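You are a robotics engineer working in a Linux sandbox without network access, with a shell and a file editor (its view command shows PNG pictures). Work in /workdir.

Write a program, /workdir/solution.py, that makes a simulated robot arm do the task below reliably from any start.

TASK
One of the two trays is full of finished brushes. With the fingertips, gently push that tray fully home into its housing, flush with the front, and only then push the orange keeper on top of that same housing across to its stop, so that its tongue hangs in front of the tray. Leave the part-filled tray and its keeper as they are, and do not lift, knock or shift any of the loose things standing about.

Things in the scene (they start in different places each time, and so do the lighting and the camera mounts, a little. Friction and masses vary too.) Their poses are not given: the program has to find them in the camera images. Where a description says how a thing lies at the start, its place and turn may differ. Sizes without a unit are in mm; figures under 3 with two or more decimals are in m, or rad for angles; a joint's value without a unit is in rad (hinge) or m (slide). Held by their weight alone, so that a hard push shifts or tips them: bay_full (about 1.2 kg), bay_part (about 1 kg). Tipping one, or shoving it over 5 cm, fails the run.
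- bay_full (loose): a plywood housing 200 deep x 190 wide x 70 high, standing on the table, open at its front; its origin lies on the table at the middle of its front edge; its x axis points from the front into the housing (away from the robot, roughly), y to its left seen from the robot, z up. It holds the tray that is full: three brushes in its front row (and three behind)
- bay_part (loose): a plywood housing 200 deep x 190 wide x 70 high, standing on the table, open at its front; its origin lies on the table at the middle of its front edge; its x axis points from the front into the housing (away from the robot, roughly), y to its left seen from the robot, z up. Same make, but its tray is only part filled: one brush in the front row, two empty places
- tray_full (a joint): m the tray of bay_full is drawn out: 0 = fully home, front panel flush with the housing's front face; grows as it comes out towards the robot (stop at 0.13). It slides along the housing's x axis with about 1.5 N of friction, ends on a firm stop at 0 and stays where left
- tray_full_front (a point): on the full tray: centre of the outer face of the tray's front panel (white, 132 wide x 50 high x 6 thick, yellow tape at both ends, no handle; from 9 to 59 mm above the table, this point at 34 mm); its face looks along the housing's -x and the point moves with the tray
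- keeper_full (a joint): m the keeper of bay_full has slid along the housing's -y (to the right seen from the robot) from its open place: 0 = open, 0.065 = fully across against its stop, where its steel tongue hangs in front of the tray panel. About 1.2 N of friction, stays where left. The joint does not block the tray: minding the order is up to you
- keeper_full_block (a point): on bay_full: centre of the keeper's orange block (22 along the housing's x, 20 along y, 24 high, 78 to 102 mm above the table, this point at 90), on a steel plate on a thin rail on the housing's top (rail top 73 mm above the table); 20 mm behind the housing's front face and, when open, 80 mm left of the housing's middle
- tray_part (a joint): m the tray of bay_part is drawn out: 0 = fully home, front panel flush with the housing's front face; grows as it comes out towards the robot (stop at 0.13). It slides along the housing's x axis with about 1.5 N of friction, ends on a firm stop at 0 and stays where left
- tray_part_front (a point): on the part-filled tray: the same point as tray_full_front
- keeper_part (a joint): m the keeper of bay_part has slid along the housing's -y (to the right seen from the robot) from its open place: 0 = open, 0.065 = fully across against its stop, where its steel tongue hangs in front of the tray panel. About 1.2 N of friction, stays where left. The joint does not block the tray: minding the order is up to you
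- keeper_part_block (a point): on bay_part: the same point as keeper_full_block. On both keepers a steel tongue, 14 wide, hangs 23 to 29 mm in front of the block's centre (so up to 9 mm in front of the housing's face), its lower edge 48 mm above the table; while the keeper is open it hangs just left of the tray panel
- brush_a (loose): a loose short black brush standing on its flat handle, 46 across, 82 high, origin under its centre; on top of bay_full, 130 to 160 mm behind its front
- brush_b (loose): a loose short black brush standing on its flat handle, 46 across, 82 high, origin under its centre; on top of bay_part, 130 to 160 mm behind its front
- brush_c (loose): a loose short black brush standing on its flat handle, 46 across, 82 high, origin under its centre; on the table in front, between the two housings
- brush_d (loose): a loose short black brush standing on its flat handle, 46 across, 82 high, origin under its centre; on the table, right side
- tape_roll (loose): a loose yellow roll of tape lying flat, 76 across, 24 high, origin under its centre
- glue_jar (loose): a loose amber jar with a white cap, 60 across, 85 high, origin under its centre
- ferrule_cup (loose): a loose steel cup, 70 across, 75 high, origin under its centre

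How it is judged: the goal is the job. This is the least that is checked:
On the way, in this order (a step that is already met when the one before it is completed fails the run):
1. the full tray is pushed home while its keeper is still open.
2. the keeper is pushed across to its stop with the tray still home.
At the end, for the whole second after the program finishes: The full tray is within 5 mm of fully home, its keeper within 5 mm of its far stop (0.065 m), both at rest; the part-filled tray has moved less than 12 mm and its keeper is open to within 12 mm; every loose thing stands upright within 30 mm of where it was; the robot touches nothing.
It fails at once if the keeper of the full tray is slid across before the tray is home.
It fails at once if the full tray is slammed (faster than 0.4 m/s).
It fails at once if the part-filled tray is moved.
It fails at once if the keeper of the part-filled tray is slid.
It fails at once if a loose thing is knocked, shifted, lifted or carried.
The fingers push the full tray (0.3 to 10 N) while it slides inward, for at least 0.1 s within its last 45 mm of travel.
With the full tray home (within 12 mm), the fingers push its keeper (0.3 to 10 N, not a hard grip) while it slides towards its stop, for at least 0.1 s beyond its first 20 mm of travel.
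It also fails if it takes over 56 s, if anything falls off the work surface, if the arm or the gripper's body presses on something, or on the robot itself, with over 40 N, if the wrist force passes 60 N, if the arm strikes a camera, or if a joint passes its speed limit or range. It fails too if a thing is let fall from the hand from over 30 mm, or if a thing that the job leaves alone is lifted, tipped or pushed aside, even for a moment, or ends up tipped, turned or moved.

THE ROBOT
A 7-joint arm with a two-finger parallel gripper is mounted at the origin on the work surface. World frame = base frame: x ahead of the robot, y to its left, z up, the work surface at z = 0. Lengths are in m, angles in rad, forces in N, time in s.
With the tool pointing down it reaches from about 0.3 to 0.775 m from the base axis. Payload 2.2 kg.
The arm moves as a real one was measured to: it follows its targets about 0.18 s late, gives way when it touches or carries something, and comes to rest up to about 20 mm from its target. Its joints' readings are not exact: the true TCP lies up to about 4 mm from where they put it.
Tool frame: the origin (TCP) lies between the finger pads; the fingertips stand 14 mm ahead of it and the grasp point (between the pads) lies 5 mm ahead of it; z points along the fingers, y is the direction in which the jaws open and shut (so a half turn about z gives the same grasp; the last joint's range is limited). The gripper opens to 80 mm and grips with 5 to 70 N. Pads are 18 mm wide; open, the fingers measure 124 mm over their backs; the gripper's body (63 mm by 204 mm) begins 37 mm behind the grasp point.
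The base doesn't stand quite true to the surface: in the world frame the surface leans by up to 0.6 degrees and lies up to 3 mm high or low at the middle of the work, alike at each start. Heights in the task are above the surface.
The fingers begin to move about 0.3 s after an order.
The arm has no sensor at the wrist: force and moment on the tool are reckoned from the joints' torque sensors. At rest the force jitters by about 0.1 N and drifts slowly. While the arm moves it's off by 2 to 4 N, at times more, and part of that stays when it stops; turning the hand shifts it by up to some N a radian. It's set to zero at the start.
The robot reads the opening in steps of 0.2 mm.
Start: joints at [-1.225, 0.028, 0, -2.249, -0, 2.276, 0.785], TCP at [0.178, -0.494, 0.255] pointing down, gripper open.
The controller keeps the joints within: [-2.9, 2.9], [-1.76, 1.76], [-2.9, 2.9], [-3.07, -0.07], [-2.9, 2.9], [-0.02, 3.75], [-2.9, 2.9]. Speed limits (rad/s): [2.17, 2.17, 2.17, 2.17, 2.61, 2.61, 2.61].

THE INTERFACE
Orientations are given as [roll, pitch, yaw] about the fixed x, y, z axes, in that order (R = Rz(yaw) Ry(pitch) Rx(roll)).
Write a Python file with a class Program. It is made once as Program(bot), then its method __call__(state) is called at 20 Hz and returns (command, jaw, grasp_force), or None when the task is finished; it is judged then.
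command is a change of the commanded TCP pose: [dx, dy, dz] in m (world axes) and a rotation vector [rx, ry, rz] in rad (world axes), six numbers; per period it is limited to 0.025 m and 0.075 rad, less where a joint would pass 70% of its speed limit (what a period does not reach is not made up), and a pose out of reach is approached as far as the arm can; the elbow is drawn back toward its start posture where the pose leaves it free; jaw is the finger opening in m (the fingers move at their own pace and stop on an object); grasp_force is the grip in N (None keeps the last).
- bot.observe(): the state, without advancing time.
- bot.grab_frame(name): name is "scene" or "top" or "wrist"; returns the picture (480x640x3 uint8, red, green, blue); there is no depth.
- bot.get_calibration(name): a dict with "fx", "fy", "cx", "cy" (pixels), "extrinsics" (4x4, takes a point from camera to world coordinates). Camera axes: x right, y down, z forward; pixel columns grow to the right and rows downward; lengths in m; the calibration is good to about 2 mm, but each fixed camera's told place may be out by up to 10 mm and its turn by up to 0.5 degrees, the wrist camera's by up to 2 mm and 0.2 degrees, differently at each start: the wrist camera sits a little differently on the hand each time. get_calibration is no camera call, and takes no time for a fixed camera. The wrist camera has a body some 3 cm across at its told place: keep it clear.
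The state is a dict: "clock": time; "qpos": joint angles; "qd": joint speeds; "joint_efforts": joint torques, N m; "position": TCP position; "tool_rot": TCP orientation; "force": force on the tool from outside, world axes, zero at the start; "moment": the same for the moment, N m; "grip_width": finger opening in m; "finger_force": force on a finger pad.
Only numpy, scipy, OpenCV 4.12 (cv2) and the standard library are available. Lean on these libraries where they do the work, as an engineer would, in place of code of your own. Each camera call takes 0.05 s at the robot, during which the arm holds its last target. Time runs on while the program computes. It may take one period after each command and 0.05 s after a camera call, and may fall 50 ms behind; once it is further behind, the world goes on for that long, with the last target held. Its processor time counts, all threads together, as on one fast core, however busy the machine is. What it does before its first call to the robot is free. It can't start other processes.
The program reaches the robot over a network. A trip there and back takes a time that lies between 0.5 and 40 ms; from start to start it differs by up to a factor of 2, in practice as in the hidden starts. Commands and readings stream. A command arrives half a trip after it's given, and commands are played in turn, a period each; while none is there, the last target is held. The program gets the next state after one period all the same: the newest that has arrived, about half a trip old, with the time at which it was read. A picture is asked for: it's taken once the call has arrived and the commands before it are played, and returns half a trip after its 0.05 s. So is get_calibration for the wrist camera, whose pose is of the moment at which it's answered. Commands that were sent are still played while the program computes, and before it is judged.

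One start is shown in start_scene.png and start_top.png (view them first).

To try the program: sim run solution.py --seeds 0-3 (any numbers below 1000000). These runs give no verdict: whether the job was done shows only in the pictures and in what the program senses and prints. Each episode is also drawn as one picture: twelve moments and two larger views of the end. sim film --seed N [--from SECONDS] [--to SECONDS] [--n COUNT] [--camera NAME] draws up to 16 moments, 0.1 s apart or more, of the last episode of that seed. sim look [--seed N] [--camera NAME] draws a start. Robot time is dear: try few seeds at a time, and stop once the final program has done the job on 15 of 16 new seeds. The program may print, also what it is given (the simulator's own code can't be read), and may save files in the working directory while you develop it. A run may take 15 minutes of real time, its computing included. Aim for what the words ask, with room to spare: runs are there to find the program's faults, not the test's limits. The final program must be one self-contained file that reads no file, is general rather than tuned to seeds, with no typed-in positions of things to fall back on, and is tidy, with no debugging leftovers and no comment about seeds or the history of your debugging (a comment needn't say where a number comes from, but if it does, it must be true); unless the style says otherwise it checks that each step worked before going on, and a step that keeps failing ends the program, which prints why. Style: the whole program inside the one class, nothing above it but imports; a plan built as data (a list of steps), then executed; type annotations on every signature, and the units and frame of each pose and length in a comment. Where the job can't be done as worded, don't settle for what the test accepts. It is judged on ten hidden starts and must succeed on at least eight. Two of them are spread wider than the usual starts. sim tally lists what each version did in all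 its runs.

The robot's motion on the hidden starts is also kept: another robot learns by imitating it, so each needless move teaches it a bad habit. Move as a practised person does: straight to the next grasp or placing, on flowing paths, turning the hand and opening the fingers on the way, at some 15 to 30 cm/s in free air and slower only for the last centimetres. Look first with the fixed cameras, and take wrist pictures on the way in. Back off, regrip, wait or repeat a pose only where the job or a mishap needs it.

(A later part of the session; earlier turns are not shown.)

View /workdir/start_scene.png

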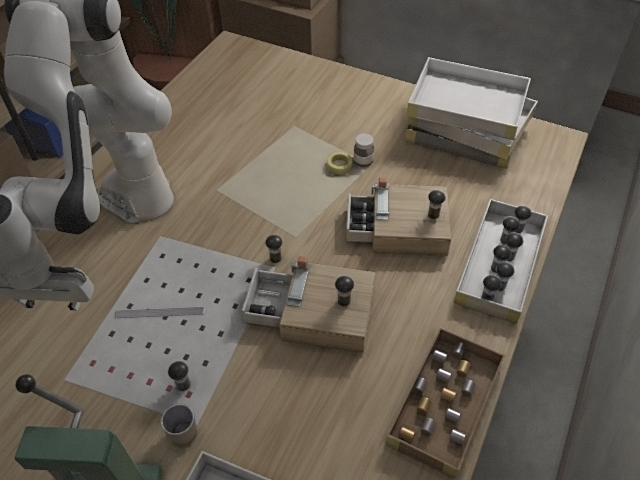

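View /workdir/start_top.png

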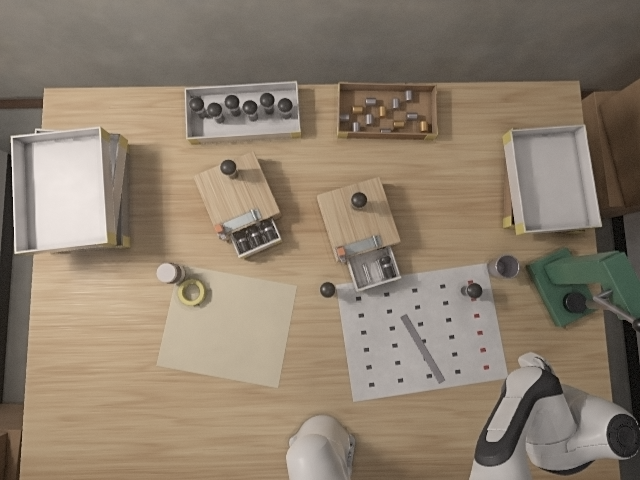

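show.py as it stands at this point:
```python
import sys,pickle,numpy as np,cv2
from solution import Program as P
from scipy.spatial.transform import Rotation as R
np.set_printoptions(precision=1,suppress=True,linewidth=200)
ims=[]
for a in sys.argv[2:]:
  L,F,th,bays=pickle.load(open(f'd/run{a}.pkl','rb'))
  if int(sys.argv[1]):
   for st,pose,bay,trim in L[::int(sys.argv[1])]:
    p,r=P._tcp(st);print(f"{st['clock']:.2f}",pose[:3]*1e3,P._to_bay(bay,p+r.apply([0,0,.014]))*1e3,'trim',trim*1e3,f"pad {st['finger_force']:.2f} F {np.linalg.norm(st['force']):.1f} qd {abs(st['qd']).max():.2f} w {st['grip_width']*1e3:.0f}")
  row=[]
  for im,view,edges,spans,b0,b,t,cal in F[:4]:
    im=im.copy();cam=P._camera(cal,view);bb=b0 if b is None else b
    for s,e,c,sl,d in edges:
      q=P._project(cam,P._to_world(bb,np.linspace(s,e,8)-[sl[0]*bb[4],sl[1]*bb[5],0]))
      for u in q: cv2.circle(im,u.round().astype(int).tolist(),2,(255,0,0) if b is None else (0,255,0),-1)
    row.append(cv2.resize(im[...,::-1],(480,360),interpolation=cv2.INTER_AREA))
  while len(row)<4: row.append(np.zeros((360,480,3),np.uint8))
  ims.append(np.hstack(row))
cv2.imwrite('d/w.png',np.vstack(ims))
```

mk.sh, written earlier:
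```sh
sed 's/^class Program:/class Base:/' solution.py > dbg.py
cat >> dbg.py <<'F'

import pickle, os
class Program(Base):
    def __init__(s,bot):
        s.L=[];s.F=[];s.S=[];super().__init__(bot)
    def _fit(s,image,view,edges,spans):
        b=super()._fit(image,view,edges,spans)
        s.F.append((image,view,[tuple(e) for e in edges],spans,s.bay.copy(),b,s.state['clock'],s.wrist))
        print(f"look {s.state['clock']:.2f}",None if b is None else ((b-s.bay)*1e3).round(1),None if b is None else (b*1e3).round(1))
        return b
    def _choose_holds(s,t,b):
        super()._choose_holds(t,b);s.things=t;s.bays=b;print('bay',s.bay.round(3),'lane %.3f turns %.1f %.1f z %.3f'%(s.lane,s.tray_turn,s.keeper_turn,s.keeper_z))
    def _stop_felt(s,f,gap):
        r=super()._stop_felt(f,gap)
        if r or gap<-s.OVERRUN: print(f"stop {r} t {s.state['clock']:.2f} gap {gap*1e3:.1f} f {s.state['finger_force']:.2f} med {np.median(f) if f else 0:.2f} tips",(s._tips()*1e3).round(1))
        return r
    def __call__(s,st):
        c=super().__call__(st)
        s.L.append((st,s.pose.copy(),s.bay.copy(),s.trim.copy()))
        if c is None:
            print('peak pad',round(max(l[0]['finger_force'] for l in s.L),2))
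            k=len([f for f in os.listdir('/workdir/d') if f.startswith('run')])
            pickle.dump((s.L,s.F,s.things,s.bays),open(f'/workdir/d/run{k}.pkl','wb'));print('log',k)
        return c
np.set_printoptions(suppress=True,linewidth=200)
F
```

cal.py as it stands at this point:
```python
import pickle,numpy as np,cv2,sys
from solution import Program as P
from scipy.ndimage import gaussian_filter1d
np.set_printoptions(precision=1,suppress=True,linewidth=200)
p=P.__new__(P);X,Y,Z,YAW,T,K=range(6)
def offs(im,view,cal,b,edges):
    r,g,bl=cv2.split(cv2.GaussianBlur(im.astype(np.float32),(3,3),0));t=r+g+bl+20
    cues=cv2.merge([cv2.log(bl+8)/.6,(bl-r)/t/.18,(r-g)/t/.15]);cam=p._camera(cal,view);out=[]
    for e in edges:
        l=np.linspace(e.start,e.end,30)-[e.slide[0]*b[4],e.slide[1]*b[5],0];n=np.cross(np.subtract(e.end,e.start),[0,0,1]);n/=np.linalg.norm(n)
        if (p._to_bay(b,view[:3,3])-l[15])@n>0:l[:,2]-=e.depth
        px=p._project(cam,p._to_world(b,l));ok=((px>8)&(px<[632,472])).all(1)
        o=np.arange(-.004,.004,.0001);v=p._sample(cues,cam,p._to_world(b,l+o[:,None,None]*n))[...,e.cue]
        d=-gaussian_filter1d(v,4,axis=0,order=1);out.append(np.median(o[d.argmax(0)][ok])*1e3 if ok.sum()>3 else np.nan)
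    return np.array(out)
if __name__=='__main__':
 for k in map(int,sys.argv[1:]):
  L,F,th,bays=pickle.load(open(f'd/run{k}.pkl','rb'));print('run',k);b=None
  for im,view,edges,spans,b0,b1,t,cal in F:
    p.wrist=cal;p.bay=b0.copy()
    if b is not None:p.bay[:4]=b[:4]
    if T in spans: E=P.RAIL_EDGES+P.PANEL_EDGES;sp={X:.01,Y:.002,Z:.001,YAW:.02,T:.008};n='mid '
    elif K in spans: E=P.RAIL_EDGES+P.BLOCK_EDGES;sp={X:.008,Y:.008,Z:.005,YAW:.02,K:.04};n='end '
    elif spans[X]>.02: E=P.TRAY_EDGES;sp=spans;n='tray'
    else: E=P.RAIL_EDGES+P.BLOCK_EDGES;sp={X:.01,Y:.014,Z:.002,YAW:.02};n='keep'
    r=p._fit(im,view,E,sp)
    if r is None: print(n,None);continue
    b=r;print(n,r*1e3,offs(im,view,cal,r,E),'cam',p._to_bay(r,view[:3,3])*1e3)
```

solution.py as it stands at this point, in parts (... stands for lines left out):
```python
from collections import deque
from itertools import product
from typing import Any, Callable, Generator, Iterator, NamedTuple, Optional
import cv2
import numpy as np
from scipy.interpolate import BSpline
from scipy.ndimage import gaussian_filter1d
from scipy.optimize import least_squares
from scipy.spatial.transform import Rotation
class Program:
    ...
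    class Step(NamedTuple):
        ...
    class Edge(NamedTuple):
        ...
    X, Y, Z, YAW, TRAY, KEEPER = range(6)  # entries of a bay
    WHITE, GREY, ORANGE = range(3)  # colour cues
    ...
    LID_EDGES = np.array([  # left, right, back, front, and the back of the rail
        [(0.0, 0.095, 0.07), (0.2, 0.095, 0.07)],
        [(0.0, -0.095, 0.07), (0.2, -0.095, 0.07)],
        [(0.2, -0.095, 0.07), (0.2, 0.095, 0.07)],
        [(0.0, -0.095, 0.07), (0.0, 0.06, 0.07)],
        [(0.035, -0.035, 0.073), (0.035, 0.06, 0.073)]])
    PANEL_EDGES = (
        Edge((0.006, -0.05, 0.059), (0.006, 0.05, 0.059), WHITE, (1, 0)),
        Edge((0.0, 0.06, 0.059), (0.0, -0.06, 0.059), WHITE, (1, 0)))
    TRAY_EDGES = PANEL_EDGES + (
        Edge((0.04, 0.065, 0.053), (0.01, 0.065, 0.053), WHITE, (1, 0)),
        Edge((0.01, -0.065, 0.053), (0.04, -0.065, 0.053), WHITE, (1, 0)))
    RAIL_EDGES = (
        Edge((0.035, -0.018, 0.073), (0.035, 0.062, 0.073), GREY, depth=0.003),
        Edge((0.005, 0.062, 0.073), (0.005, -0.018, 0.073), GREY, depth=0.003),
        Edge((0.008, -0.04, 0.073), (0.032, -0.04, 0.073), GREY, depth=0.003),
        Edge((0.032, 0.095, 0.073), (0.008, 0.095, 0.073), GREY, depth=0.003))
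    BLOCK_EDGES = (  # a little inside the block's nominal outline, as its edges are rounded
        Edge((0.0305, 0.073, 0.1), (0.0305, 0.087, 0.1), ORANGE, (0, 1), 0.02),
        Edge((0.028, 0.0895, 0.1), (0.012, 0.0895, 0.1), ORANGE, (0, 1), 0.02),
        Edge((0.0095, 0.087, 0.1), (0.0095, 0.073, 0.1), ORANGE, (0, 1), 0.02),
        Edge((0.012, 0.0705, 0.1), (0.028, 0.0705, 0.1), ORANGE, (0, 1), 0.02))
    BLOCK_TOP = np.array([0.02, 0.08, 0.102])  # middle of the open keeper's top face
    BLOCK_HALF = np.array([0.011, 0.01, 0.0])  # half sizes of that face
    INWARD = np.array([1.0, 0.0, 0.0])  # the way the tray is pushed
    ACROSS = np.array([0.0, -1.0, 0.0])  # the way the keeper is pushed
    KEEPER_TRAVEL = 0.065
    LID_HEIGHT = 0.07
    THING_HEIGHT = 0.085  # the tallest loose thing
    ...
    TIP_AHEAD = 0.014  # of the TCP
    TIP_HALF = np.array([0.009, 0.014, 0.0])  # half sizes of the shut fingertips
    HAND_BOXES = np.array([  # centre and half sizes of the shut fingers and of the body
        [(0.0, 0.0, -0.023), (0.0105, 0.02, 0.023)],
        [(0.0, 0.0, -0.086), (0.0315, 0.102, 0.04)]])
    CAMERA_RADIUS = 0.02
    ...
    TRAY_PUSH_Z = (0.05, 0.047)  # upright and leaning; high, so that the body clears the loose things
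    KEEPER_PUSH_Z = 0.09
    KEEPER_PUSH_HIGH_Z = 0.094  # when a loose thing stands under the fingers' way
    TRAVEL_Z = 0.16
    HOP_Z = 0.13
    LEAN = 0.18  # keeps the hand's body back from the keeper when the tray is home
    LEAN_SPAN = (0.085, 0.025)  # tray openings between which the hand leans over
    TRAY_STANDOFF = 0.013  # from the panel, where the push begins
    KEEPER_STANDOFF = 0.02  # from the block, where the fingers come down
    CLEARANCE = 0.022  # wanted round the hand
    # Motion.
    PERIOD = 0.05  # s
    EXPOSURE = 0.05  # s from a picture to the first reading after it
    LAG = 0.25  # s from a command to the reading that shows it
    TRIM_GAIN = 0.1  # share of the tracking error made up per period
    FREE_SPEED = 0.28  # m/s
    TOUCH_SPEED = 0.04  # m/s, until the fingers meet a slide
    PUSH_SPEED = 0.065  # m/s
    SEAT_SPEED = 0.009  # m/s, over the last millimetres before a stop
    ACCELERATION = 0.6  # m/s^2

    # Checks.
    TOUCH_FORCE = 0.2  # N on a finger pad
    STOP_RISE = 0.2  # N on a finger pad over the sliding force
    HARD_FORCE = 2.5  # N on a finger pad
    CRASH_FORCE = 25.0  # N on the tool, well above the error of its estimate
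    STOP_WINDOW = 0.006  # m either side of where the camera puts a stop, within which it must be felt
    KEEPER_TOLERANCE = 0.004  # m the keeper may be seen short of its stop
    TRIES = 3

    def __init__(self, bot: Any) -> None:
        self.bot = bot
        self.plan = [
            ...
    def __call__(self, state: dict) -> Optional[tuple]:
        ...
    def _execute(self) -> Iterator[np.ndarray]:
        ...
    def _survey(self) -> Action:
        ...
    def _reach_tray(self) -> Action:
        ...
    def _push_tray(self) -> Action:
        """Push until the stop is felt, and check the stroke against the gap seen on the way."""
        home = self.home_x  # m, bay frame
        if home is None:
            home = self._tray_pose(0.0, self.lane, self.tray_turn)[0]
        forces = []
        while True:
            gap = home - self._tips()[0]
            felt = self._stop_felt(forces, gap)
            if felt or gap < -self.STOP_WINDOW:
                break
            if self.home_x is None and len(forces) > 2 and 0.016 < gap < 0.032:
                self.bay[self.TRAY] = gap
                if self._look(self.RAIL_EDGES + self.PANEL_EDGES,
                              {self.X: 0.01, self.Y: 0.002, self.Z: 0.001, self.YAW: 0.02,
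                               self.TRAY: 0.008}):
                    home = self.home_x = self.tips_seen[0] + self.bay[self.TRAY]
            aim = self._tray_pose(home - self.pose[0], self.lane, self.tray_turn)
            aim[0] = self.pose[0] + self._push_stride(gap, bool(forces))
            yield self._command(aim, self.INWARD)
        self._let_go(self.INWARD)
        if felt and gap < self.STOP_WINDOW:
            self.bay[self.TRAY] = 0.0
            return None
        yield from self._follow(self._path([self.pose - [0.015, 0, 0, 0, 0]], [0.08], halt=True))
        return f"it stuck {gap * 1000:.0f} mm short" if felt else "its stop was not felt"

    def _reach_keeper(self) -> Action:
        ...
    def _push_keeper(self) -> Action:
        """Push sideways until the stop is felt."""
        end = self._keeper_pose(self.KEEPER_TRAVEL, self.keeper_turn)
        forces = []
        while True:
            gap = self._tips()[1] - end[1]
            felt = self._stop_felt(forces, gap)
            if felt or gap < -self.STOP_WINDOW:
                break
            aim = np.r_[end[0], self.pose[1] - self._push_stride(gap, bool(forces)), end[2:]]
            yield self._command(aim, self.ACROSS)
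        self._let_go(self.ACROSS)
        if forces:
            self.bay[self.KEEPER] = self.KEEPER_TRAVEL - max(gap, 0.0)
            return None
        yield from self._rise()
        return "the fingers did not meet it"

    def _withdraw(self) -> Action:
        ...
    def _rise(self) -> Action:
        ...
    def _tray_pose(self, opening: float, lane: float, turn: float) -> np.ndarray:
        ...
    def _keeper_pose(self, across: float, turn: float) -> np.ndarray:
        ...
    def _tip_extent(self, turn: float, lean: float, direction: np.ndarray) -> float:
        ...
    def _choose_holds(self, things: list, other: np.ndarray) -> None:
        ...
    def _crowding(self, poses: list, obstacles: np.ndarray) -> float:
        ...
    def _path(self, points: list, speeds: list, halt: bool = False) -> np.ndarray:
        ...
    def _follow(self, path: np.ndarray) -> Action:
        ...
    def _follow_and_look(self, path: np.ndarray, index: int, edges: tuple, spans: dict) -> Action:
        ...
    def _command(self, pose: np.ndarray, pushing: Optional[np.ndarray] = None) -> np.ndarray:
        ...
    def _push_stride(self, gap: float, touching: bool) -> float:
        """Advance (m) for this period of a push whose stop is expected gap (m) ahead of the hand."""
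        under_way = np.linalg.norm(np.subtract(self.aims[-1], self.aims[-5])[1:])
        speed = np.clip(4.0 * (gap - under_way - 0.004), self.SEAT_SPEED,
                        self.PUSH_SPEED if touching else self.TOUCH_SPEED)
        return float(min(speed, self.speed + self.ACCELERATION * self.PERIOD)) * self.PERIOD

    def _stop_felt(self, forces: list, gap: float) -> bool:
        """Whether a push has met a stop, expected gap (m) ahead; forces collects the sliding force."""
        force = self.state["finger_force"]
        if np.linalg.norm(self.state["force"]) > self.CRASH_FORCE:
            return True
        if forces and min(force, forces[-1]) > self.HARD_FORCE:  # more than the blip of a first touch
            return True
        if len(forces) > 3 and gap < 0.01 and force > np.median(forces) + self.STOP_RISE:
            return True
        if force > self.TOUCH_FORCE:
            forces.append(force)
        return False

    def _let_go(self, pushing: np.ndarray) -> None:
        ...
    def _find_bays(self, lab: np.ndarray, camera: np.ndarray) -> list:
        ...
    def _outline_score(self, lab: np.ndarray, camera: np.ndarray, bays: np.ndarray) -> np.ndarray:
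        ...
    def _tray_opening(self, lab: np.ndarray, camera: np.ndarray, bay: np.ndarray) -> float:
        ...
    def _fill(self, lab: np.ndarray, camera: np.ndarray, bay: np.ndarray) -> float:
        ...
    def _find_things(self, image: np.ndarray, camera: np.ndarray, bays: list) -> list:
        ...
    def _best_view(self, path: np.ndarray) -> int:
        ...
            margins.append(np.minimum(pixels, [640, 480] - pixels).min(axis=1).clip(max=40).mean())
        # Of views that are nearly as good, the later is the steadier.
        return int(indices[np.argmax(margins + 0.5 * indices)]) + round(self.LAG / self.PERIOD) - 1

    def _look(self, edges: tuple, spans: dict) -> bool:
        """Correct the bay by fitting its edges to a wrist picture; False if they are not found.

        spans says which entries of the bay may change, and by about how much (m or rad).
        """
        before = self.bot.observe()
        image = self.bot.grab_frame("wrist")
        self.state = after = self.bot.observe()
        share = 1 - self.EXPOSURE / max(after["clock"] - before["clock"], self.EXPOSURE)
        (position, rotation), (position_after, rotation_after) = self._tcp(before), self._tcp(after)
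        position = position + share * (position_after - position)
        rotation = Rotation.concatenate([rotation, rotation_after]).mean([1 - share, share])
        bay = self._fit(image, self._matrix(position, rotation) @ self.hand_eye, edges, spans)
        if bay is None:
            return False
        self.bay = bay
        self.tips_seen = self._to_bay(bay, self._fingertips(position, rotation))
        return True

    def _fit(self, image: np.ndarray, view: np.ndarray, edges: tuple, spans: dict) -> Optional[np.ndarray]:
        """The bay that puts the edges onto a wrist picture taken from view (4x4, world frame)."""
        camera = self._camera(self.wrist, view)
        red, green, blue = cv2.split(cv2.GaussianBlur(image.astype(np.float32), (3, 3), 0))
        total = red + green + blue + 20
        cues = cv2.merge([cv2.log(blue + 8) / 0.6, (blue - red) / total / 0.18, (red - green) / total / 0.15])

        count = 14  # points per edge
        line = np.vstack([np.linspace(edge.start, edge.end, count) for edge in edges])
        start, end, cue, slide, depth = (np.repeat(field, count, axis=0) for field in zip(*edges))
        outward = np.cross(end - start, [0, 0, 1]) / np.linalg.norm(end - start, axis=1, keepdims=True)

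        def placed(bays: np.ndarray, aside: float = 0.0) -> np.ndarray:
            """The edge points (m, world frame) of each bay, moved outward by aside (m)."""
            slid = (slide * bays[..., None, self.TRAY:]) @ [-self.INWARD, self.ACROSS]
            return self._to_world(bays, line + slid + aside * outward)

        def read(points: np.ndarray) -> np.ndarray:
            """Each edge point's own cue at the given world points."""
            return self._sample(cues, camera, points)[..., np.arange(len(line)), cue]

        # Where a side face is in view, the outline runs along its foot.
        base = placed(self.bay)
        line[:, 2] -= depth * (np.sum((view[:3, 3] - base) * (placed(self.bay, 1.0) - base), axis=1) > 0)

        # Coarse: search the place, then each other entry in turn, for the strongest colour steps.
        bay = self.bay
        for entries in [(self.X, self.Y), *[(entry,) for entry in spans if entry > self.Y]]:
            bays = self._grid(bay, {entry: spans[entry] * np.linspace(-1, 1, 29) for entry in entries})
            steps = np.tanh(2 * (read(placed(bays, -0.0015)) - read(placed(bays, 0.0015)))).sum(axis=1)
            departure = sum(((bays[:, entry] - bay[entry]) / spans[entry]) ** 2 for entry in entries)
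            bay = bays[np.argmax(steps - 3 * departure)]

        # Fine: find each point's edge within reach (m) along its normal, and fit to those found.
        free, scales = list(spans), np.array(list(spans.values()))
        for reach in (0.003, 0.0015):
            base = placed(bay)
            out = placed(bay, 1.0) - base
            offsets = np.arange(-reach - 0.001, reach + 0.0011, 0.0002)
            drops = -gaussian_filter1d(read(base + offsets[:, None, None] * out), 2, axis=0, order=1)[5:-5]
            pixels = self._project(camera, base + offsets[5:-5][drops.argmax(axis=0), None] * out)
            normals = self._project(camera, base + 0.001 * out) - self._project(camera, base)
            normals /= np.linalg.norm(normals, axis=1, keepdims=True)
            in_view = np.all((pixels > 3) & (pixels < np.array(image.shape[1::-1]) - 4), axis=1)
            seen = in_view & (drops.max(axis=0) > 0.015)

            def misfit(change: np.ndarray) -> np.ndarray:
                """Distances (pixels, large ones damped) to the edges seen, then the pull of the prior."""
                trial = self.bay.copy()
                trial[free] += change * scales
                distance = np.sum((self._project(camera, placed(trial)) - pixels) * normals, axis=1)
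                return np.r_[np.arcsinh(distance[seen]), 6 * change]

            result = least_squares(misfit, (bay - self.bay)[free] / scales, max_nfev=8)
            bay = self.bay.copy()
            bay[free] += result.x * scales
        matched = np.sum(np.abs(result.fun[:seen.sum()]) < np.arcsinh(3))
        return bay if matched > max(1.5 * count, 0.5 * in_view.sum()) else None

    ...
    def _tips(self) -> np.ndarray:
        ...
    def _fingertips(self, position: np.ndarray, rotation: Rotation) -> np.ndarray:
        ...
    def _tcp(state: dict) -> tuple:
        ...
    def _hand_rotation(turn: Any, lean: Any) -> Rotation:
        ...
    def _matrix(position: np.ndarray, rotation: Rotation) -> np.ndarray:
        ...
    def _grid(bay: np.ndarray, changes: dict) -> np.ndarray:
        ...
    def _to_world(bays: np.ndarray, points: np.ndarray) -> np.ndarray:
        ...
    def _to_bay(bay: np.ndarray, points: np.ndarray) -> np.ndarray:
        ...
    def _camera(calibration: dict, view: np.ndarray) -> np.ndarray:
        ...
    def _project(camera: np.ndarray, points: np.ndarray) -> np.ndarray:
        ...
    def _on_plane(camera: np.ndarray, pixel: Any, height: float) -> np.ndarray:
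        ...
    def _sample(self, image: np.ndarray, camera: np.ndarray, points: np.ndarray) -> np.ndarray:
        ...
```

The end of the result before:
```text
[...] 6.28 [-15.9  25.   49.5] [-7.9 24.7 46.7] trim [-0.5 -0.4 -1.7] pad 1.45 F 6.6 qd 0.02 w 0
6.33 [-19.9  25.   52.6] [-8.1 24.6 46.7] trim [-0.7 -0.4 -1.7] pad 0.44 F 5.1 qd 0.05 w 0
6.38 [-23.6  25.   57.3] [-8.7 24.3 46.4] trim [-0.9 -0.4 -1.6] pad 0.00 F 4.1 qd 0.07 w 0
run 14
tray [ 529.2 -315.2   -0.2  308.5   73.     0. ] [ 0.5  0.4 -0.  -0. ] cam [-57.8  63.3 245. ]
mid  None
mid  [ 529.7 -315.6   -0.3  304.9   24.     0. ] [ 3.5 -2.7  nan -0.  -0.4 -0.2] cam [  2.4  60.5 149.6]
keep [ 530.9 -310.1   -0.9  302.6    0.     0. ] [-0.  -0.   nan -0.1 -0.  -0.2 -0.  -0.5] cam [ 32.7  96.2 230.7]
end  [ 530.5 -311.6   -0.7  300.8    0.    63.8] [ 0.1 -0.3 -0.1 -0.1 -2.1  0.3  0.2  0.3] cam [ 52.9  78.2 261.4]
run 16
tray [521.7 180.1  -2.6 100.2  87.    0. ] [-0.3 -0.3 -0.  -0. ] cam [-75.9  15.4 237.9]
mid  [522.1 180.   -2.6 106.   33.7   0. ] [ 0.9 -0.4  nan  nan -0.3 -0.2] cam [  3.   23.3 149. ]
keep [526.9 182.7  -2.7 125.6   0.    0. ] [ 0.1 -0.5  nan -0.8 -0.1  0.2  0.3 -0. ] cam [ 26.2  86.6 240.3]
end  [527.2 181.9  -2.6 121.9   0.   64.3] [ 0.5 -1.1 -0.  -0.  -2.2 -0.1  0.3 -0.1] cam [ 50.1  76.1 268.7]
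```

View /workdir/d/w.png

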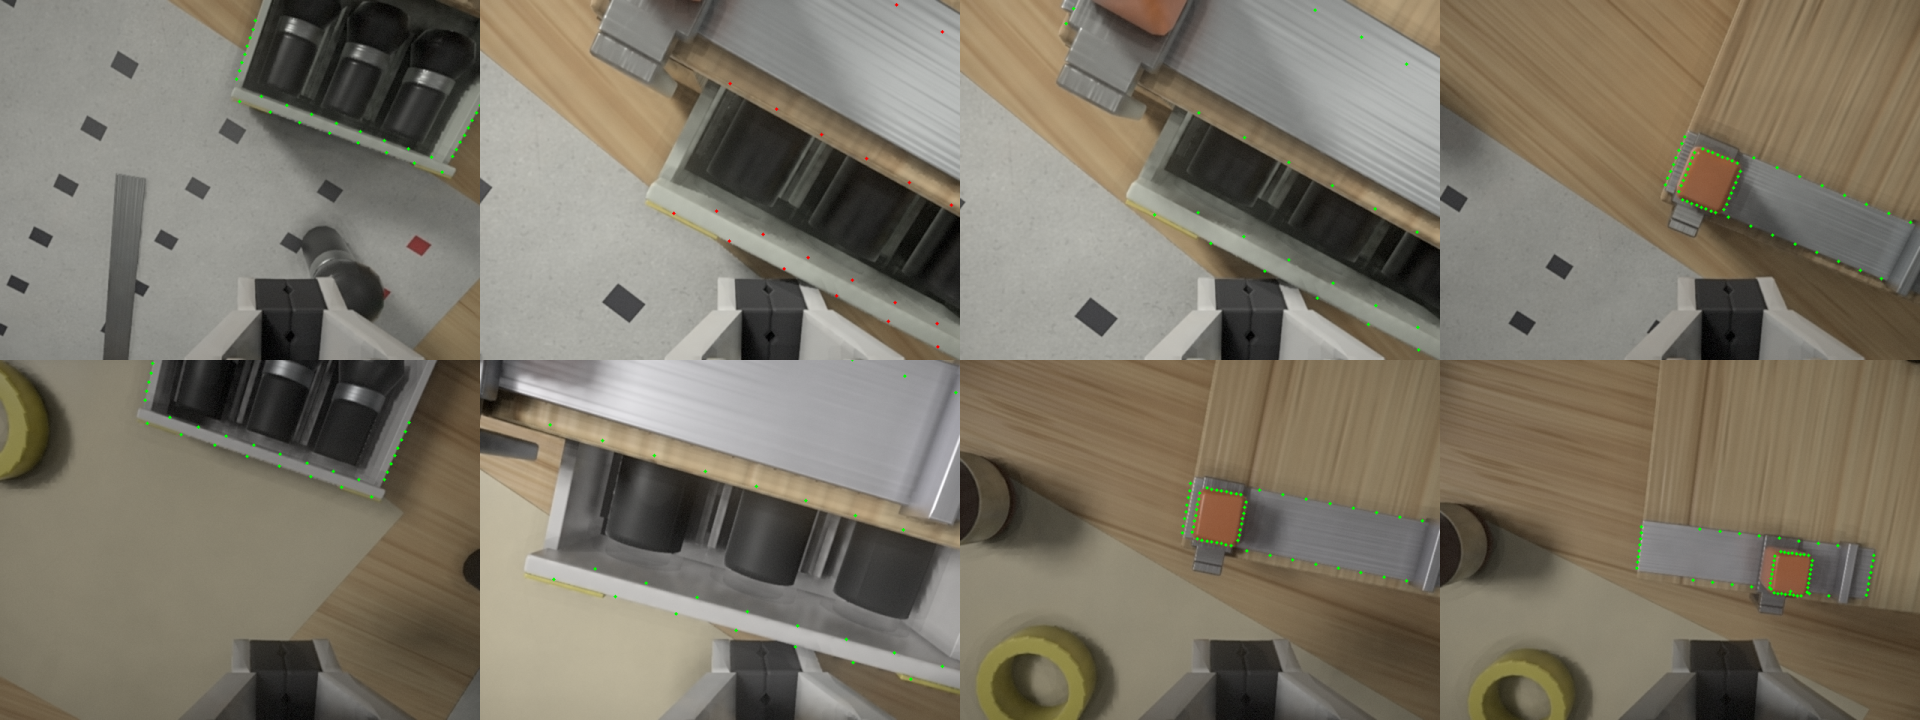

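```bash
cd /workdir; python3 - <<'E'
s=open('solution.py').read()
def r(a,b,n=1):
    global s
    assert s.count(a)==n,(a,s.count(a))
    s=s.replace(a,b)
r("""{self.X: 0.01, self.Y: 0.002, self.Z: 0.001, self.YAW: 0.02,
                               self.TRAY: 0.008}""","""{self.X: 0.014, self.TRAY: 0.014, self.YAW: 0.02, self.Z: 0.001}""")
r("""        # Coarse: search the place, then each other entry in turn, for the strongest colour steps.
        bay = self.bay
        for entries in [(self.X, self.Y), *[(entry,) for entry in spans if entry > self.Y]]:
""","""        # Coarse: search the first two entries together, then each other, for the strongest colour steps.
        bay, free = self.bay, list(spans)
        for entries in [free[:2], *[[entry] for entry in free[2:]]]:
""")
r("free, scales = list(spans), np.array(list(spans.values()))","scales = np.array(list(spans.values()))")
r("spans says which entries of the bay may change, and by about how much (m or rad).","spans says which entries of the bay may change, and by about how much (m or rad); the two\n        that hang together most come first.")
r("(gap - under_way - 0.004)","(gap - under_way - 0.005)")
r("SEAT_SPEED = 0.009","SEAT_SPEED = 0.008")
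open('solution.py','w').write(s)
E
sed -i 's/sp={X:.01,Y:.002,Z:.001,YAW:.02,T:.008}/sp={X:.014,T:.014,YAW:.02,Z:.001}/' cal.py; python3 cal.py 1 2 4 7 10 11 14 15 16 17| grep -v -e keep
sh mk.sh; cp dbg.py dbg2.py; cat >> dbg2.py <<'E'
def _l(s,e,sp):
    r=Base._look(s,e,sp)
    if 4 not in sp: s.S.append(s.bot.grab_frame('scene'))
    if 5 in sp:
        c=s.bot.get_calibration('scene');cam=s._camera(c,c['extrinsics']);b=s.bays[1]
        t=min(s.things,key=lambda t:np.linalg.norm(t[-1]-s._to_world(b,np.array([.145,0,.155]))))[-1]-[0,0,.025]
        g=[cv2.cvtColor(i,cv2.COLOR_RGB2GRAY).astype(np.float32) for i in s.S];u=s._project(cam,t)
        for i in g[1:]:
            a,bb=[cv2.getRectSubPix(k,(44,44),tuple(u)) for k in (g[0],i)]
            w=cv2.findTransformECC(cv2.Laplacian(cv2.GaussianBlur(a,(0,0),1.2),-1),cv2.Laplacian(cv2.GaussianBlur(bb,(0,0),1.2),-1),np.eye(2,3,dtype=np.float32),cv2.MOTION_TRANSLATION)[1][:,2]
            print('brush shift',((s._on_plane(cam,u+w,t[2])-t)*1e3).round(1))
    return r
Program._look=_l
E
sim run dbg2.py --seeds 103-105 | grep -v -e drawn -e look; sim tally | tail -2
```

```text
run 1
tray [ 509.7 -129.5   -3.6   14.    99.     0. ] [ 0.8  0.7 -0.1 -0.1] cam [-84.1  30.1 234.3]
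mid  [ 515.6 -129.5   -3.6   17.4   34.3    0. ] [ nan -0.2  nan  nan -0.2 -0.3] cam [  0.4  24.  146.8]
end  [ 511.9 -128.    -0.6   22.6    0.    63.9] [-0.1 -0.5 -0.  -0.   0.6  0.5  0.4  0.4] cam [ 56.5  77.5 248. ]
run 2
tray [ 556.7  245.5    1.4 -449.    97.     0. ] [-0.2 -0.3  1.  -0. ] cam [-80.3 -17.4 223.7]
mid  [ 558.8  245.5    0.9 -445.9   30.7    0. ] [ nan -0.1 -1.2  nan -0.1 -0.8] cam [  3.3  -2.9 144.5]
run 4
tray [514.9 -75.7  -3.1 415.3  74.    0. ] [ 2.1  1.4 -0.  -0. ] cam [-47.4  29.4 235.2]
mid  [518.2 -75.7  -3.1 410.   35.1   0. ] [ 0.6 -0.   nan  nan -0.2 -0.3] cam [  0.9  24.2 148.3]
mid  [517.  -75.7  -2.9 412.6  27.5   0. ] [ 0.5  0.1  nan  nan  2.6 -0.2] cam [  7.5  23.6 148.3]
mid  [516.9 -75.7  -2.4 412.5  22.7   0. ] [0.3 0.1 nan nan 1.  0.2] cam [ 11.2  23.2 147.7]
end  [512.4 -75.3   0.5 410.2   0.   64.1] [-0.1 -0.4 -0.1 -0.1  0.4  0.5  0.4  0.3] cam [ 57.3  77.4 245.5]
run 7
tray [595.7 129.7   2.1 187.4  90.    0. ] [ 0.2  0.3 -3.6 -0. ] cam [-91.4  40.5 232.8]
mid  [596.  129.7   2.1 189.5  30.2   0. ] [ nan -0.   nan  nan -0.1 -1.1] cam [ -4.6  53.9 146.9]
mid  None
mid  None
end  [595.9 129.6  -3.4 187.5   0.   64.1] [ 0.2 -1.  -0.2 -0.2 -1.8 -0.2  0.1 -0.1] cam [ 46.   79.9 275.1]
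run 10
tray [ 530.8 -314.5   -0.5  315.1   73.     0. ] [ 2.2  1.7 -0.  -0. ] cam [-42.7  43.6 231.8]
mid  [ 535.7 -314.5   -0.5  305.4   36.8    0. ] [ nan -0.   nan  nan -0.2 -0.4] cam [ -0.2  23.  147.7]
end  [ 530.4 -311.5    0.2  301.7    0.    63.7] [-0.  -0.3 -0.1 -0.  -2.6  0.4  0.2  0.3] cam [ 55.3  73.1 261.6]
run 11
tray [ 469.4 -268.7    0.8  140.3   91.     0. ] [-0.3 -0.2 -0.1  0.6] cam [-84.4  32.1 257.9]
mid  None
mid  None
end  [ 467.2 -251.3    0.7  134.5    0.    64.3] [ 0.3 -0.8 -0.  -0.  -2.3 -0.1  0.3 -0.1] cam [ 53.   78.9 260.7]
run 14
tray [ 529.2 -315.2   -0.2  308.5   73.     0. ] [ 0.5  0.4 -0.  -0. ] cam [-57.8  63.3 245. ]
mid  [ 535.4 -315.2   -0.3  306.2   37.1    0. ] [ nan -0.1  nan  nan -0.2 -0.4] cam [ -9.4  61.8 149.3]
mid  [ 535.4 -315.2   -0.5  305.2   29.6    0. ] [-0.8 -0.   nan  nan -0.4 -0.2] cam [ -3.1  61.8 149.7]
end  [ 530.5 -311.6   -0.7  299.2    0.    63.7] [ 0.1 -0.3 -0.1 -0.  -2.   0.2  0.2  0.3] cam [ 52.8  78.2 261.4]
run 15
tray [ 536.3 -105.    -1.4    4.8  105.     0. ] [ 1.   0.4 -0.   0.1] cam [-88.3   5.9 238.4]
mid  [ 537.7 -105.    -1.4   -2.8   32.4    0. ] [ 0.1 -0.   nan  nan -0.2 -0.5] cam [  2.7  14.7 149.1]
end  [ 535.2 -100.2   -1.6    0.7    0.    64.2] [ 0.3 -1.1 -0.  -0.  -2.6  0.3  0.1  0.2] cam [ 53.9  74.4 267.1]
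run 16
tray [521.7 180.1  -2.6 100.2  87.    0. ] [-0.3 -0.3 -0.  -0. ] cam [-75.9  15.4 237.9]
mid  [527.3 180.1  -2.6 110.4  38.9   0. ] [ nan -0.   nan  nan -0.2 -0.4] cam [ -2.1  23.8 149. ]
end  [527.2 181.8  -2.7 122.8   0.   64.3] [ 0.5 -1.  -0.  -0.  -2.2 -0.1  0.3 -0.1] cam [ 50.2  76.1 268.8]
run 17
tray [492.4 297.5  -3.7 171.8  82.    0. ] [-0.2 -0.4  0.1 -0. ] cam [-44.  -10.4 239.9]
mid  [493.1 297.5  -3.8 170.2  32.8   0. ] [ nan -0.1 -3.5  nan -0.1 -0.6] cam [  1.8   4.4 149.9]
end  [491.4 300.2  -3.2 170.1   0.   64.6] [ 0.5 -1.2 -0.  -0.  -2.3 -0.   0.3 -0. ] cam [ 51.5  79.8 268.6]
seed 103: ran (12.25 s, 0.31 s of it while the program computed)
  peaks (forces smoothed over 0.04 s; joint_speed as a share of its limit): {'wrist_N': 3.7, 'joint_speed': 0.39}
  printed:
    runup 0.008 bay [ 0.533 -0.29   0.     0.333  0.073  0.   ] lane 0.025 turns 0.5 0.2 z 0.090
    stop True t 5.33 gap 1.7 f 1.36 med 0.86 tips [-14.   25.5  46.7]
    stop True t 9.89 gap 1.8 f 1.38 med 0.86 tips [21.9 42.3 89.7]
    brush shift [0. 0. 0.]
    brush shift [-0. -0.  0.]
    Done: the full tray is home and its keeper is across.
    peak pad 1.38
    log 18
seed 104: ran (14.75 s, 0.15 s of it while the program computed)
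  peaks (forces smoothed over 0.04 s; joint_speed as a share of its limit): {'wrist_N': 2.7, 'joint_speed': 0.22}
  printed:
    runup 0.022 bay [0.514 0.188 0.    0.127 0.087 0.   ] lane -0.005 turns 0.3 0.1 z 0.090
    stop True t 7.60 gap -0.1 f 1.04 med 0.84 tips [-9.1 -5.1 46.7]
    stop True t 12.42 gap 0.2 f 1.33 med 0.64 tips [19. 40. 91.]
    brush shift [3.7 0.6 0. ]
    brush shift [3.8 0.7 0. ]
    Done: the full tray is home and its keeper is across.
    peak pad 1.33
    log 19
seed 105: ran (14.82 s, 0.15 s of it while the program computed)
  peaks (forces smoothed over 0.04 s; joint_speed as a share of its limit): {'wrist_N': 2.61, 'joint_speed': 0.22}
  printed:
    runup 0.008 bay [0.503 0.315 0.    0.18  0.082 0.   ] lane -0.025 turns 0.3 0.1 z 0.090
    stop True t 7.89 gap 1.7 f 1.02 med 0.82 tips [-12.8 -25.   46. ]
    stop True t 12.53 gap 1.8 f 1.27 med 0.64 tips [18.9 41.7 91. ]
    brush shift [ 0.3 -0.1  0. ]
    brush shift [ 0.3 -0.   0. ]
    Done: the full tray is home and its keeper is across.
    peak pad 1.27
    log 20
3 run
version 9, dbg2.py: 3 runs, on seeds 103-105; peak wrist force 4 N, highest fall 0 mm, largest shift of a thing to be left alone 4 mm
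The program as it stands hasn't run.
```

```bash
cd /workdir; cp dbg.py dbg2.py; cat >> dbg2.py <<'E'
_c=Program.__call__
def _call(s,st):
    r=_c(s,st);n=len(s.L)
    if r is not None and (n==3 or (4.3<st['clock']<11 and n%6==0)):
        s.S.append(cv2.cvtColor(s.bot.grab_frame('scene'),cv2.COLOR_RGB2GRAY).astype(np.float32))
        c=s.bot.get_calibration('scene');cam=s._camera(c,c['extrinsics']);b=s.bays[1]
        t=min(s.things,key=lambda t:np.linalg.norm(t[-1]-s._to_world(b,np.array([.145,0,.155]))))[-1]-[0,0,.025];u=s._project(cam,t)
        a,bb=[cv2.Laplacian(cv2.GaussianBlur(cv2.getRectSubPix(k,(44,44),tuple(u)),(0,0),1.2),-1) for k in (s.S[0],s.S[-1])]
        w=cv2.findTransformECC(a,bb,np.eye(2,3,dtype=np.float32),cv2.MOTION_TRANSLATION)[1][:,2]
        print(f"{st['clock']:.2f} pad {st['finger_force']:.2f}",(s._tips()*1e3).round(1),((s._on_plane(cam,u+w,t[2])-t)*1e3).round(1))
    return r
Program.__call__=_call
E
sim run dbg2.py --seeds 104 | grep -v -e drawn;  python3 show.py 1 19 | awk '$1>7.3&&$1<8.5'
```

```text
seed 104: ran (16.07 s, 0.15 s of it while the program computed)
  peaks (forces smoothed over 0.04 s; joint_speed as a share of its limit): {'wrist_N': 2.63, 'joint_speed': 0.22}
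  printed:
    runup 0.022 bay [0.514 0.188 0.    0.127 0.087 0.   ] lane -0.005 turns 0.3 0.1 z 0.090
    0.35 pad 0.00 [-419.5 -633.   239.1] [ 0. -0.  0.]
    look 3.97 [  8.1  -8.2  -2.6 -25.1   0.    0. ] [521.7 180.2  -2.6 101.6  87.    0. ]
    4.57 pad 0.00 [-135.4   -7.2   69.7] [ 0.1 -0.   0. ]
    4.95 pad 0.00 [-119.5   -4.4   49.4] [0.1 0.  0. ]
    5.33 pad 0.00 [-104.    -3.5   48.8] [0. 0. 0.]
    5.72 pad 0.84 [-93.6  -3.7  49. ] [ 0. -0.  0.]
    6.10 pad 0.87 [-76.5  -3.5  48.6] [0.4 0.1 0. ]
    6.48 pad 0.87 [-57.2  -3.6  47.9] [0.8 0.3 0. ]
    look 6.85 [ 4.7  0.  -0.1  2.7  6.5  0. ] [526.4 180.2  -2.8 104.3  36.6   0. ]
    6.95 pad 0.79 [-39.   -3.2  47.2] [1.2 0.2 0. ]
    7.33 pad 0.81 [-23.6  -2.9  47. ] [1.2 0.2 0. ]
    7.71 pad 0.77 [-14.9  -4.2  46.3] [1.2 0.2 0. ]
    8.09 pad 0.76 [-12.2  -4.9  46.2] [1.2 0.2 0. ]
    8.47 pad 0.76 [-10.   -4.9  46.2] [1.3 0.2 0. ]
    stop True t 8.61 gap 0.2 f 1.01 med 0.80 tips [-9.5 -5.3 46.2]
    8.86 pad 0.00 [-10.6  -5.8  45.2] [2.  0.1 0. ]
    9.23 pad 0.00 [-22.4  -5.5  57. ] [2.  0.2 0. ]
    9.62 pad 0.00 [-23.3  -2.2 107.4] [2.  0.2 0. ]
    10.00 pad 0.00 [-22.9  40.6 132.9] [1.9 0.2 0. ]
    look 10.32 [-0.6  3.5 -0.3 15.4  0.   0. ] [525.8 183.8  -3.1 119.7   0.    0. ]
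    10.47 pad 0.00 [ -0.3  86.2 134.7] [2.  0.2 0. ]
    10.84 pad 0.00 [ 14.6 116.8 120. ] [2.  0.2 0. ]
    stop True t 13.82 gap 0.3 f 1.32 med 0.65 tips [18.5 40.2 90.5]
    look 14.76 [ 0.4 -0.8  0.4 -4.7  0.  -0.4] [526.3 182.9  -2.7 115.1   0.   64.3]
    Done: the full tray is home and its keeper is across.
    peak pad 1.54
    log 21
1 run
7.35 [-6.6 -5.  47. ] [-10.8  -4.1  46.7] trim [ 7.6 -0.9  0.1] pad 0.76 F 7.5 qd 0.06 w 0
7.40 [-6.2 -5.  47. ] [-10.4  -4.3  46.7] trim [ 7.6 -1.   0.1] pad 0.76 F 7.5 qd 0.06 w 0
7.45 [-5.8 -5.  47. ] [-10.   -4.6  46.7] trim [ 7.6 -1.   0.1] pad 0.76 F 7.7 qd 0.05 w 0
7.50 [-5.4 -5.  47. ] [-9.6 -4.7 46.7] trim [ 7.6 -1.1  0.2] pad 0.76 F 7.7 qd 0.05 w 0
7.55 [-5. -5. 47.] [-9.3 -4.9 46.7] trim [ 7.6 -1.1  0.2] pad 1.01 F 7.8 qd 0.05 w 0
7.60 [-11.8  -5.   47.2] [-9.1 -5.1 46.7] trim [ 0.2 -1.9  0.2] pad 1.04 F 7.7 qd 0.05 w 0
7.65 [-13.9  -5.   48. ] [-8.9 -5.4 46.7] trim [-0.1 -1.9  0.2] pad 1.02 F 7.6 qd 0.05 w 0
7.70 [-17.2  -5.   49.6] [-8.6 -5.6 46.7] trim [-0.4 -1.9  0.3] pad 1.05 F 7.5 qd 0.05 w 0
7.75 [-21.3  -5.   52.8] [-8.7 -5.7 46.6] trim [-0.7 -1.8  0.3] pad 0.72 F 6.4 qd 0.04 w 0
7.80 [-25.   -5.   57.5] [-9.2 -5.7 46.3] trim [-1.  -1.8  0.4] pad 0.00 F 4.9 qd 0.06 w 0
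7.85 [-27.6  -5.   63.2] [-10.1  -5.8  45.7] trim [-1.2 -1.7  0.6] pad 0.00 F 4.2 qd 0.05 w 0
7.90 [-29.3  -5.   69.4] [-11.6  -5.9  44.8] trim [-1.2 -1.6  0.8] pad 0.00 F 3.2 qd 0.08 w 0
7.95 [-30.2  -5.   76.1] [-13.8  -5.7  44.2] trim [-1.3 -1.6  1.1] pad 0.00 F 2.2 qd 0.12 w 0
8.00 [-30.4  -5.   83. ] [-16.3  -5.6  44.7] trim [-1.4 -1.5  1.4] pad 0.00 F 1.9 qd 0.17 w 0
8.05 [-30.2  -5.   90.2] [-18.6  -5.4  46.6] trim [-1.7 -1.5  1.7] pad 0.00 F 2.1 qd 0.22 w 0
8.10 [-29.4  -4.6  97.6] [-20.2  -5.4  50.3] trim [-2.2 -1.5  2. ] pad 0.00 F 3.2 qd 0.30 w 0
8.15 [-28.1  -2.6 105. ] [-21.1  -5.6  55.5] trim [-2.8 -1.5  2.3] pad 0.00 F 3.4 qd 0.35 w 0
8.20 [-26.2   1.2 111.7] [-21.8  -5.8  61.9] trim [-3.6 -1.6  2.6] pad 0.00 F 2.5 qd 0.40 w 0
8.25 [-23.8   6.7 117.2] [-22.1  -6.   69.2] trim [-4.5 -1.5  3. ] pad 0.00 F 3.0 qd 0.44 w 0
8.30 [-21.1  13.2 121.5] [-22.1  -6.   77.3] trim [-5.4 -1.6  3.3] pad 0.00 F 3.3 qd 0.45 w 0
8.35 [-18.3  20.3 124.6] [-21.8  -5.5  85.9] trim [-6.3 -1.8  3.7] pad 0.00 F 2.6 qd 0.45 w 0
8.40 [-15.5  27.7 126.8] [-21.2  -4.3  94.6] trim [-7.1 -2.   4.3] pad 0.00 F 2.6 qd 0.42 w 0
8.45 [-12.6  35.3 128.3] [-20.8  -2.  102.9] trim [-7.8 -2.1  4.8] pad 0.00 F 1.6 qd 0.39 w 0
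```

```bash
cd /workdir; python3 - <<'E'
import pickle,numpy as np
from solution import Program as P
np.set_printoptions(precision=2,suppress=True,linewidth=220)
for k in list(range(5,21)):
    L=pickle.load(open(f'd/run{k}.pkl','rb'))[0];f=np.array([l[0]['finger_force'] for l in L]);on=f>.2
    st=np.flatnonzero(on[1:]&~on[:-1])+1;en=np.flatnonzero(~on[1:]&on[:-1])+1
    for a,b in zip(st,en):
        if b-a>12: print(k,np.round(f[max(a,b-24):b]*100).astype(int))
E
```

```text
5 [ 88  88  88  87  84  80  76  84  86  88  85  84  83  81  78  77  76  76  76  86 140 145 147  66]
5 [ 94  95  81  79  78  77  76  76  75  75  75  75  71  69  69  69  68  67  66  88 130 123 114  74]
6 [ 88  88  86  86  82  76  83  84  84  83  81  80  79  78  77  76  76  76  76  76 122 130 130  65]
6 [ 60  59  58  58  57  58  58  58  59  59  60  60  60  60  61  62  64  65  65  65 111 110 111  72]
7 [ 79  78  78  77  77  77  77  77  77  77  77  77  77  77  76  77  77  77  77  77 137 147 154  70]
7 [ 59  58  58  59  59  60  60  61  68  64  62  62  61  61  61  60  61  61  61  61 100  99 105  40]
8 [ 87  84  83  75  80  84  84  84  84  84  84  82  80  79  77  76  75  75  75  76 116 117 123  55]
8 [ 67  66  65  64  63  62  60  56  54  54  54  55  55  58  61  63  63  64  66 118 108 116  87  24]
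9 [ 86  83  80  83  82  82  81  80  80  78  77  77  76  76  76  76  76  76  77  77 131 150 157  66]
9 [79 73 65 59 57 57 58 57 57 57 57 57 57 58 58 59 59 59 60 60 94 89 95 46]
10 [ 88  87  87  87  84  82  77  83  87  90  89  87  86  84  81  79  77  76  76  76 150 129 167  50]
10 [ 85  87  89  86  83  85  86  86  85  85  84  83  83  82  81  81  81  80  80 113 146 125 101  35]
11 [ 89  79  78  76  81  84  84  84  84  82  80  79  77  76  76  75  76  76  76  76 125 125 136  48]
11 [ 76  78  79  77  73  73  74  75  74  73  72  71  71  70  69  68  67  67  66  89 123 114 120  68]
12 [ 86  84  83  80  83  83  84  83  83  83  82  80  79  77  76  76  76  77  77  77 129 115 122  56]
12 [ 65  65  64  63  62  61  60  59  58  57  57  57  57  57  57  58  60  64  65  65 118 105 114  79]
13 [ 85  78  82  81  81  81  81  81  80  79  78  77  77  76  76  77  77  77  77  77 121 132 135  73]
13 [ 61  60  59  59  59  59  59  60  61  61  63  65  66  66  67  68  70  71  71  72 131 126 114  77]
14 [ 76  77  77  77  77  77  77  77  77  77  77  77  77  77  77  77  77  77  77  77 147 122 145  44]
14 [ 88  89  89  90  91  92  91  89  87  86  87  87  88  87  87  86  85  85 102 154 133 138 105  31]
15 [ 84  82  76  81  81  82  82  82  82  80  78  78  77  76  76  76  76  76  76  76 138 150 173 132]
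15 [ 58  58  57  56  56  55  55  55  55  55  56  56  57  58  59  59  60  60  61  61 120 104 119  88]
16 [ 77  77  77  76  76  77  77  77  77  77  77  77  77  77  77  77  77  77  77  77 107 117 110  74]
16 [ 61  60  59  59  58  58  58  58  59  55  56  56  57  58  61  64  66  67  68  70 125 112 121  94]
17 [ 87  86  84  81  85  84  83  83  82  81  80  79  77  77  77  77  77  77  77  77 170 157 168  60]
17 [ 63  62  61  60  59  59  58  58  58  59  59  59  60  62  65  66  67  67  68  69 100 116 121  56]
18 [ 87  86  86  80  77  83  90  90  89  87  85  82  80  78  76  76  76  76  76  76 136 126 137  35]
18 [ 93  91  90  89  86  85  87  87  87  87  86  83  82  82  82  81  81  80  80 138 123 119  95  37]
19 [ 85  86  86  86  84  82  81  80  78  77  77  77  76  76  76  76  76  76  76 101 104 102 105  72]
19 [ 58  58  58  58  54  55  55  56  57  59  62  64  65  66  67  69  71  73  74  75 133 118 131 102]
20 [ 84  83  82  82  81  80  79  78  77  77  77  76  76  76  76  76  76  76  77  77 102 120 114  45]
20 [ 61  60  59  59  58  58  58  58  59  59  60  62  64  66  66  66  67  69  70  71 127 109 113  57]
```

```bash
cd /workdir; python3 - <<'E'
s=open('solution.py').read()
def r(a,b,n=1):
    global s
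    assert s.count(a)==n,(a,s.count(a))
    s=s.replace(a,b)
r("    STOP_RISE = 0.2  # N on a finger pad over the sliding force\n","""    TRAY_RISE = 0.08  # N on a finger pad over the sliding force; small, as a housing slips easily
    KEEPER_RISE = 0.18  # N, likewise; the keeper slides less evenly
""")
r("STOP_WINDOW = 0.006","STOP_WINDOW = 0.005")
r("PUSH_SPEED = 0.065","PUSH_SPEED = 0.055")
r("""            gap = home - self._tips()[0]
            felt = self._stop_felt(forces, gap)
""","""            gap = home - self._tips()[0]
            felt = self._stop_felt(forces, gap, self.TRAY_RISE)
""")
r("""            felt = self._stop_felt(forces, gap)
            if felt or gap""","""            if self._stop_felt(forces, gap, self.KEEPER_RISE) or gap""")
r('''    def _stop_felt(self, forces: list, gap: float) -> bool:
        """Whether a push has met a stop, expected gap (m) ahead; forces collects the sliding force."""
''','''    def _stop_felt(self, forces: list, gap: float, rise: float) -> bool:
        """Whether a push has met a stop, expected gap (m) ahead, by a rise (N) of the pad's force.

        forces collects the readings (N) while the slide moves.
        """
''')
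r("len(forces) > 3 and gap < 0.01 and force > np.median(forces) + self.STOP_RISE","len(forces) > 3 and gap < self.STOP_WINDOW and force > np.median(forces[-7:]) + rise")
r("""        if felt and gap < self.STOP_WINDOW:
            self.bay[self.TRAY] = 0.0
            return None
        yield from self._follow(self._path([self.pose - [0.015, 0, 0, 0, 0]], [0.08], halt=True))
        return f"it stuck {gap * 1000:.0f} mm short" if felt else "its stop was not felt"
""","""        if not felt:
            # Either the housing gave way with the tray home, or the stop lies further on.
            self.home_x = home - gap
            yield self._command(self.pose)
            if self._look(self.RAIL_EDGES, {self.X: 0.014, self.YAW: 0.02}):
                felt = self.home_x - self.tips_seen[0] > self.STOP_WINDOW / 2 and bool(forces)
        if felt and gap < self.STOP_WINDOW:
            self.bay[self.TRAY] = 0.0
            return None
        yield from self._follow(self._path([self.pose - [0.01, 0, 0, 0, 0]], [0.08], halt=True))
        return f"it stuck {gap * 1000:.0f} mm short" if felt else "its stop was not reached"
""")
open('solution.py','w').write(s)
E
sed -i 's/def _stop_felt(s,f,gap)/def _stop_felt(s,f,gap,rise)/; s/_stop_felt(f,gap)/_stop_felt(f,gap,rise)/' mk.sh; sh mk.sh
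cp dbg.py dbg2.py; cat >> dbg2.py <<'E'
Program.TRAY_RISE=9.
_k=Base._keeper_pose
Program._n=0
_sf=Program._stop_felt
def _s(s,f,gap,rise):
    if rise<1 and s._n==0 and gap<.015: s._n=1;return True
    return _sf(s,f,gap,rise)
Program._stop_felt=_s
E
sim run dbg2.py --seeds 104 | grep -v drawn; sim run dbg.py --seeds 104 | grep -v drawn; sim tally | tail -3
```

```text
seed 104: ran (18.69 s, 0.15 s of it while the program computed)
  peaks (forces smoothed over 0.04 s; joint_speed as a share of its limit): {'wrist_N': 3.29, 'joint_speed': 0.23}
  printed:
    runup 0.022 bay [0.514 0.188 0.    0.127 0.087 0.   ] lane -0.005 turns 0.3 0.1 z 0.090
    look 3.88 [  8.1  -8.3  -2.6 -26.5   0.    0. ] [521.7 180.1  -2.6 100.2  87.    0. ]
    look 6.47 [ 5.5  0.  -0.  10.3  7.2  0. ] [527.2 180.1  -2.6 110.5  38.6   0. ]
    stop False t 8.57 gap -5.1 f 1.48 med 0.85 tips [-4.1 -7.1 46.5]
    look 8.70 [ 6.   0.   0.  16.5  0.   0. ] [533.2 180.1  -2.6 126.9  38.6   0. ]
    look 10.08 [-0.7  1.7 -0.  14.4  0.   0. ] [532.5 181.8  -2.7 141.3   0.    0. ]
    look 13.27 [ 0.1 -0.9  0.2 -0.6  0.   4.3] [532.6 180.9  -2.4 140.7   0.   56.2]
    Could not withdraw with the keeper across: it is 9 mm short. Trying again.
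    look 13.34 [ 0.2 -0.2  0.1 -0.8  0.   0. ] [532.8 180.7  -2.3 140.    0.   56.2]
    stop True t 16.44 gap 1.8 f 1.43 med 0.73 tips [23.4 41.7 89.3]
    look 17.38 [-0.1  0.2 -0.4 -3.1  0.   1.1] [532.7 181.   -2.7 136.9   0.   64.2]
    Done: the full tray is home and its keeper is across.
    peak pad 1.48
    log 22
1 run
seed 104: ran (14.82 s, 0.32 s of it while the program computed)
  peaks (forces smoothed over 0.04 s; joint_speed as a share of its limit): {'wrist_N': 2.86, 'joint_speed': 0.22}
  printed:
    runup 0.022 bay [0.514 0.188 0.    0.127 0.087 0.   ] lane -0.005 turns 0.3 0.1 z 0.090
    look 4.00 [  8.1  -8.3  -2.6 -25.8   0.    0. ] [521.7 180.1  -2.6 100.8  87.    0. ]
    look 6.58 [ 5.5  0.  -0.  10.2  7.2  0. ] [527.3 180.1  -2.6 111.   38.6   0. ]
    stop True t 7.68 gap 0.4 f 0.99 med 0.85 tips [-9.6 -5.2 46.4]
    look 9.07 [-0.3  2.4 -0.1 16.5  0.   0. ] [527.  182.5  -2.8 127.5   0.    0. ]
    stop True t 12.52 gap 0.2 f 1.33 med 0.62 tips [19.2 40.  91.3]
    look 13.45 [ 0.3 -0.9  0.  -4.1  0.  -0.6] [527.3 181.7  -2.8 123.4   0.   64.3]
    Done: the full tray is home and its keeper is across.
    peak pad 1.33
    log 23
1 run
version 11, dbg2.py: 1 runs, on seeds 104; peak wrist force 3 N, highest fall 0 mm, largest shift of a thing to be left alone 9 mm
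version 12, dbg.py: 1 runs, on seeds 104; peak wrist force 3 N, highest fall 0 mm, largest shift of a thing to be left alone 3 mm
The program as it stands hasn't run.
```

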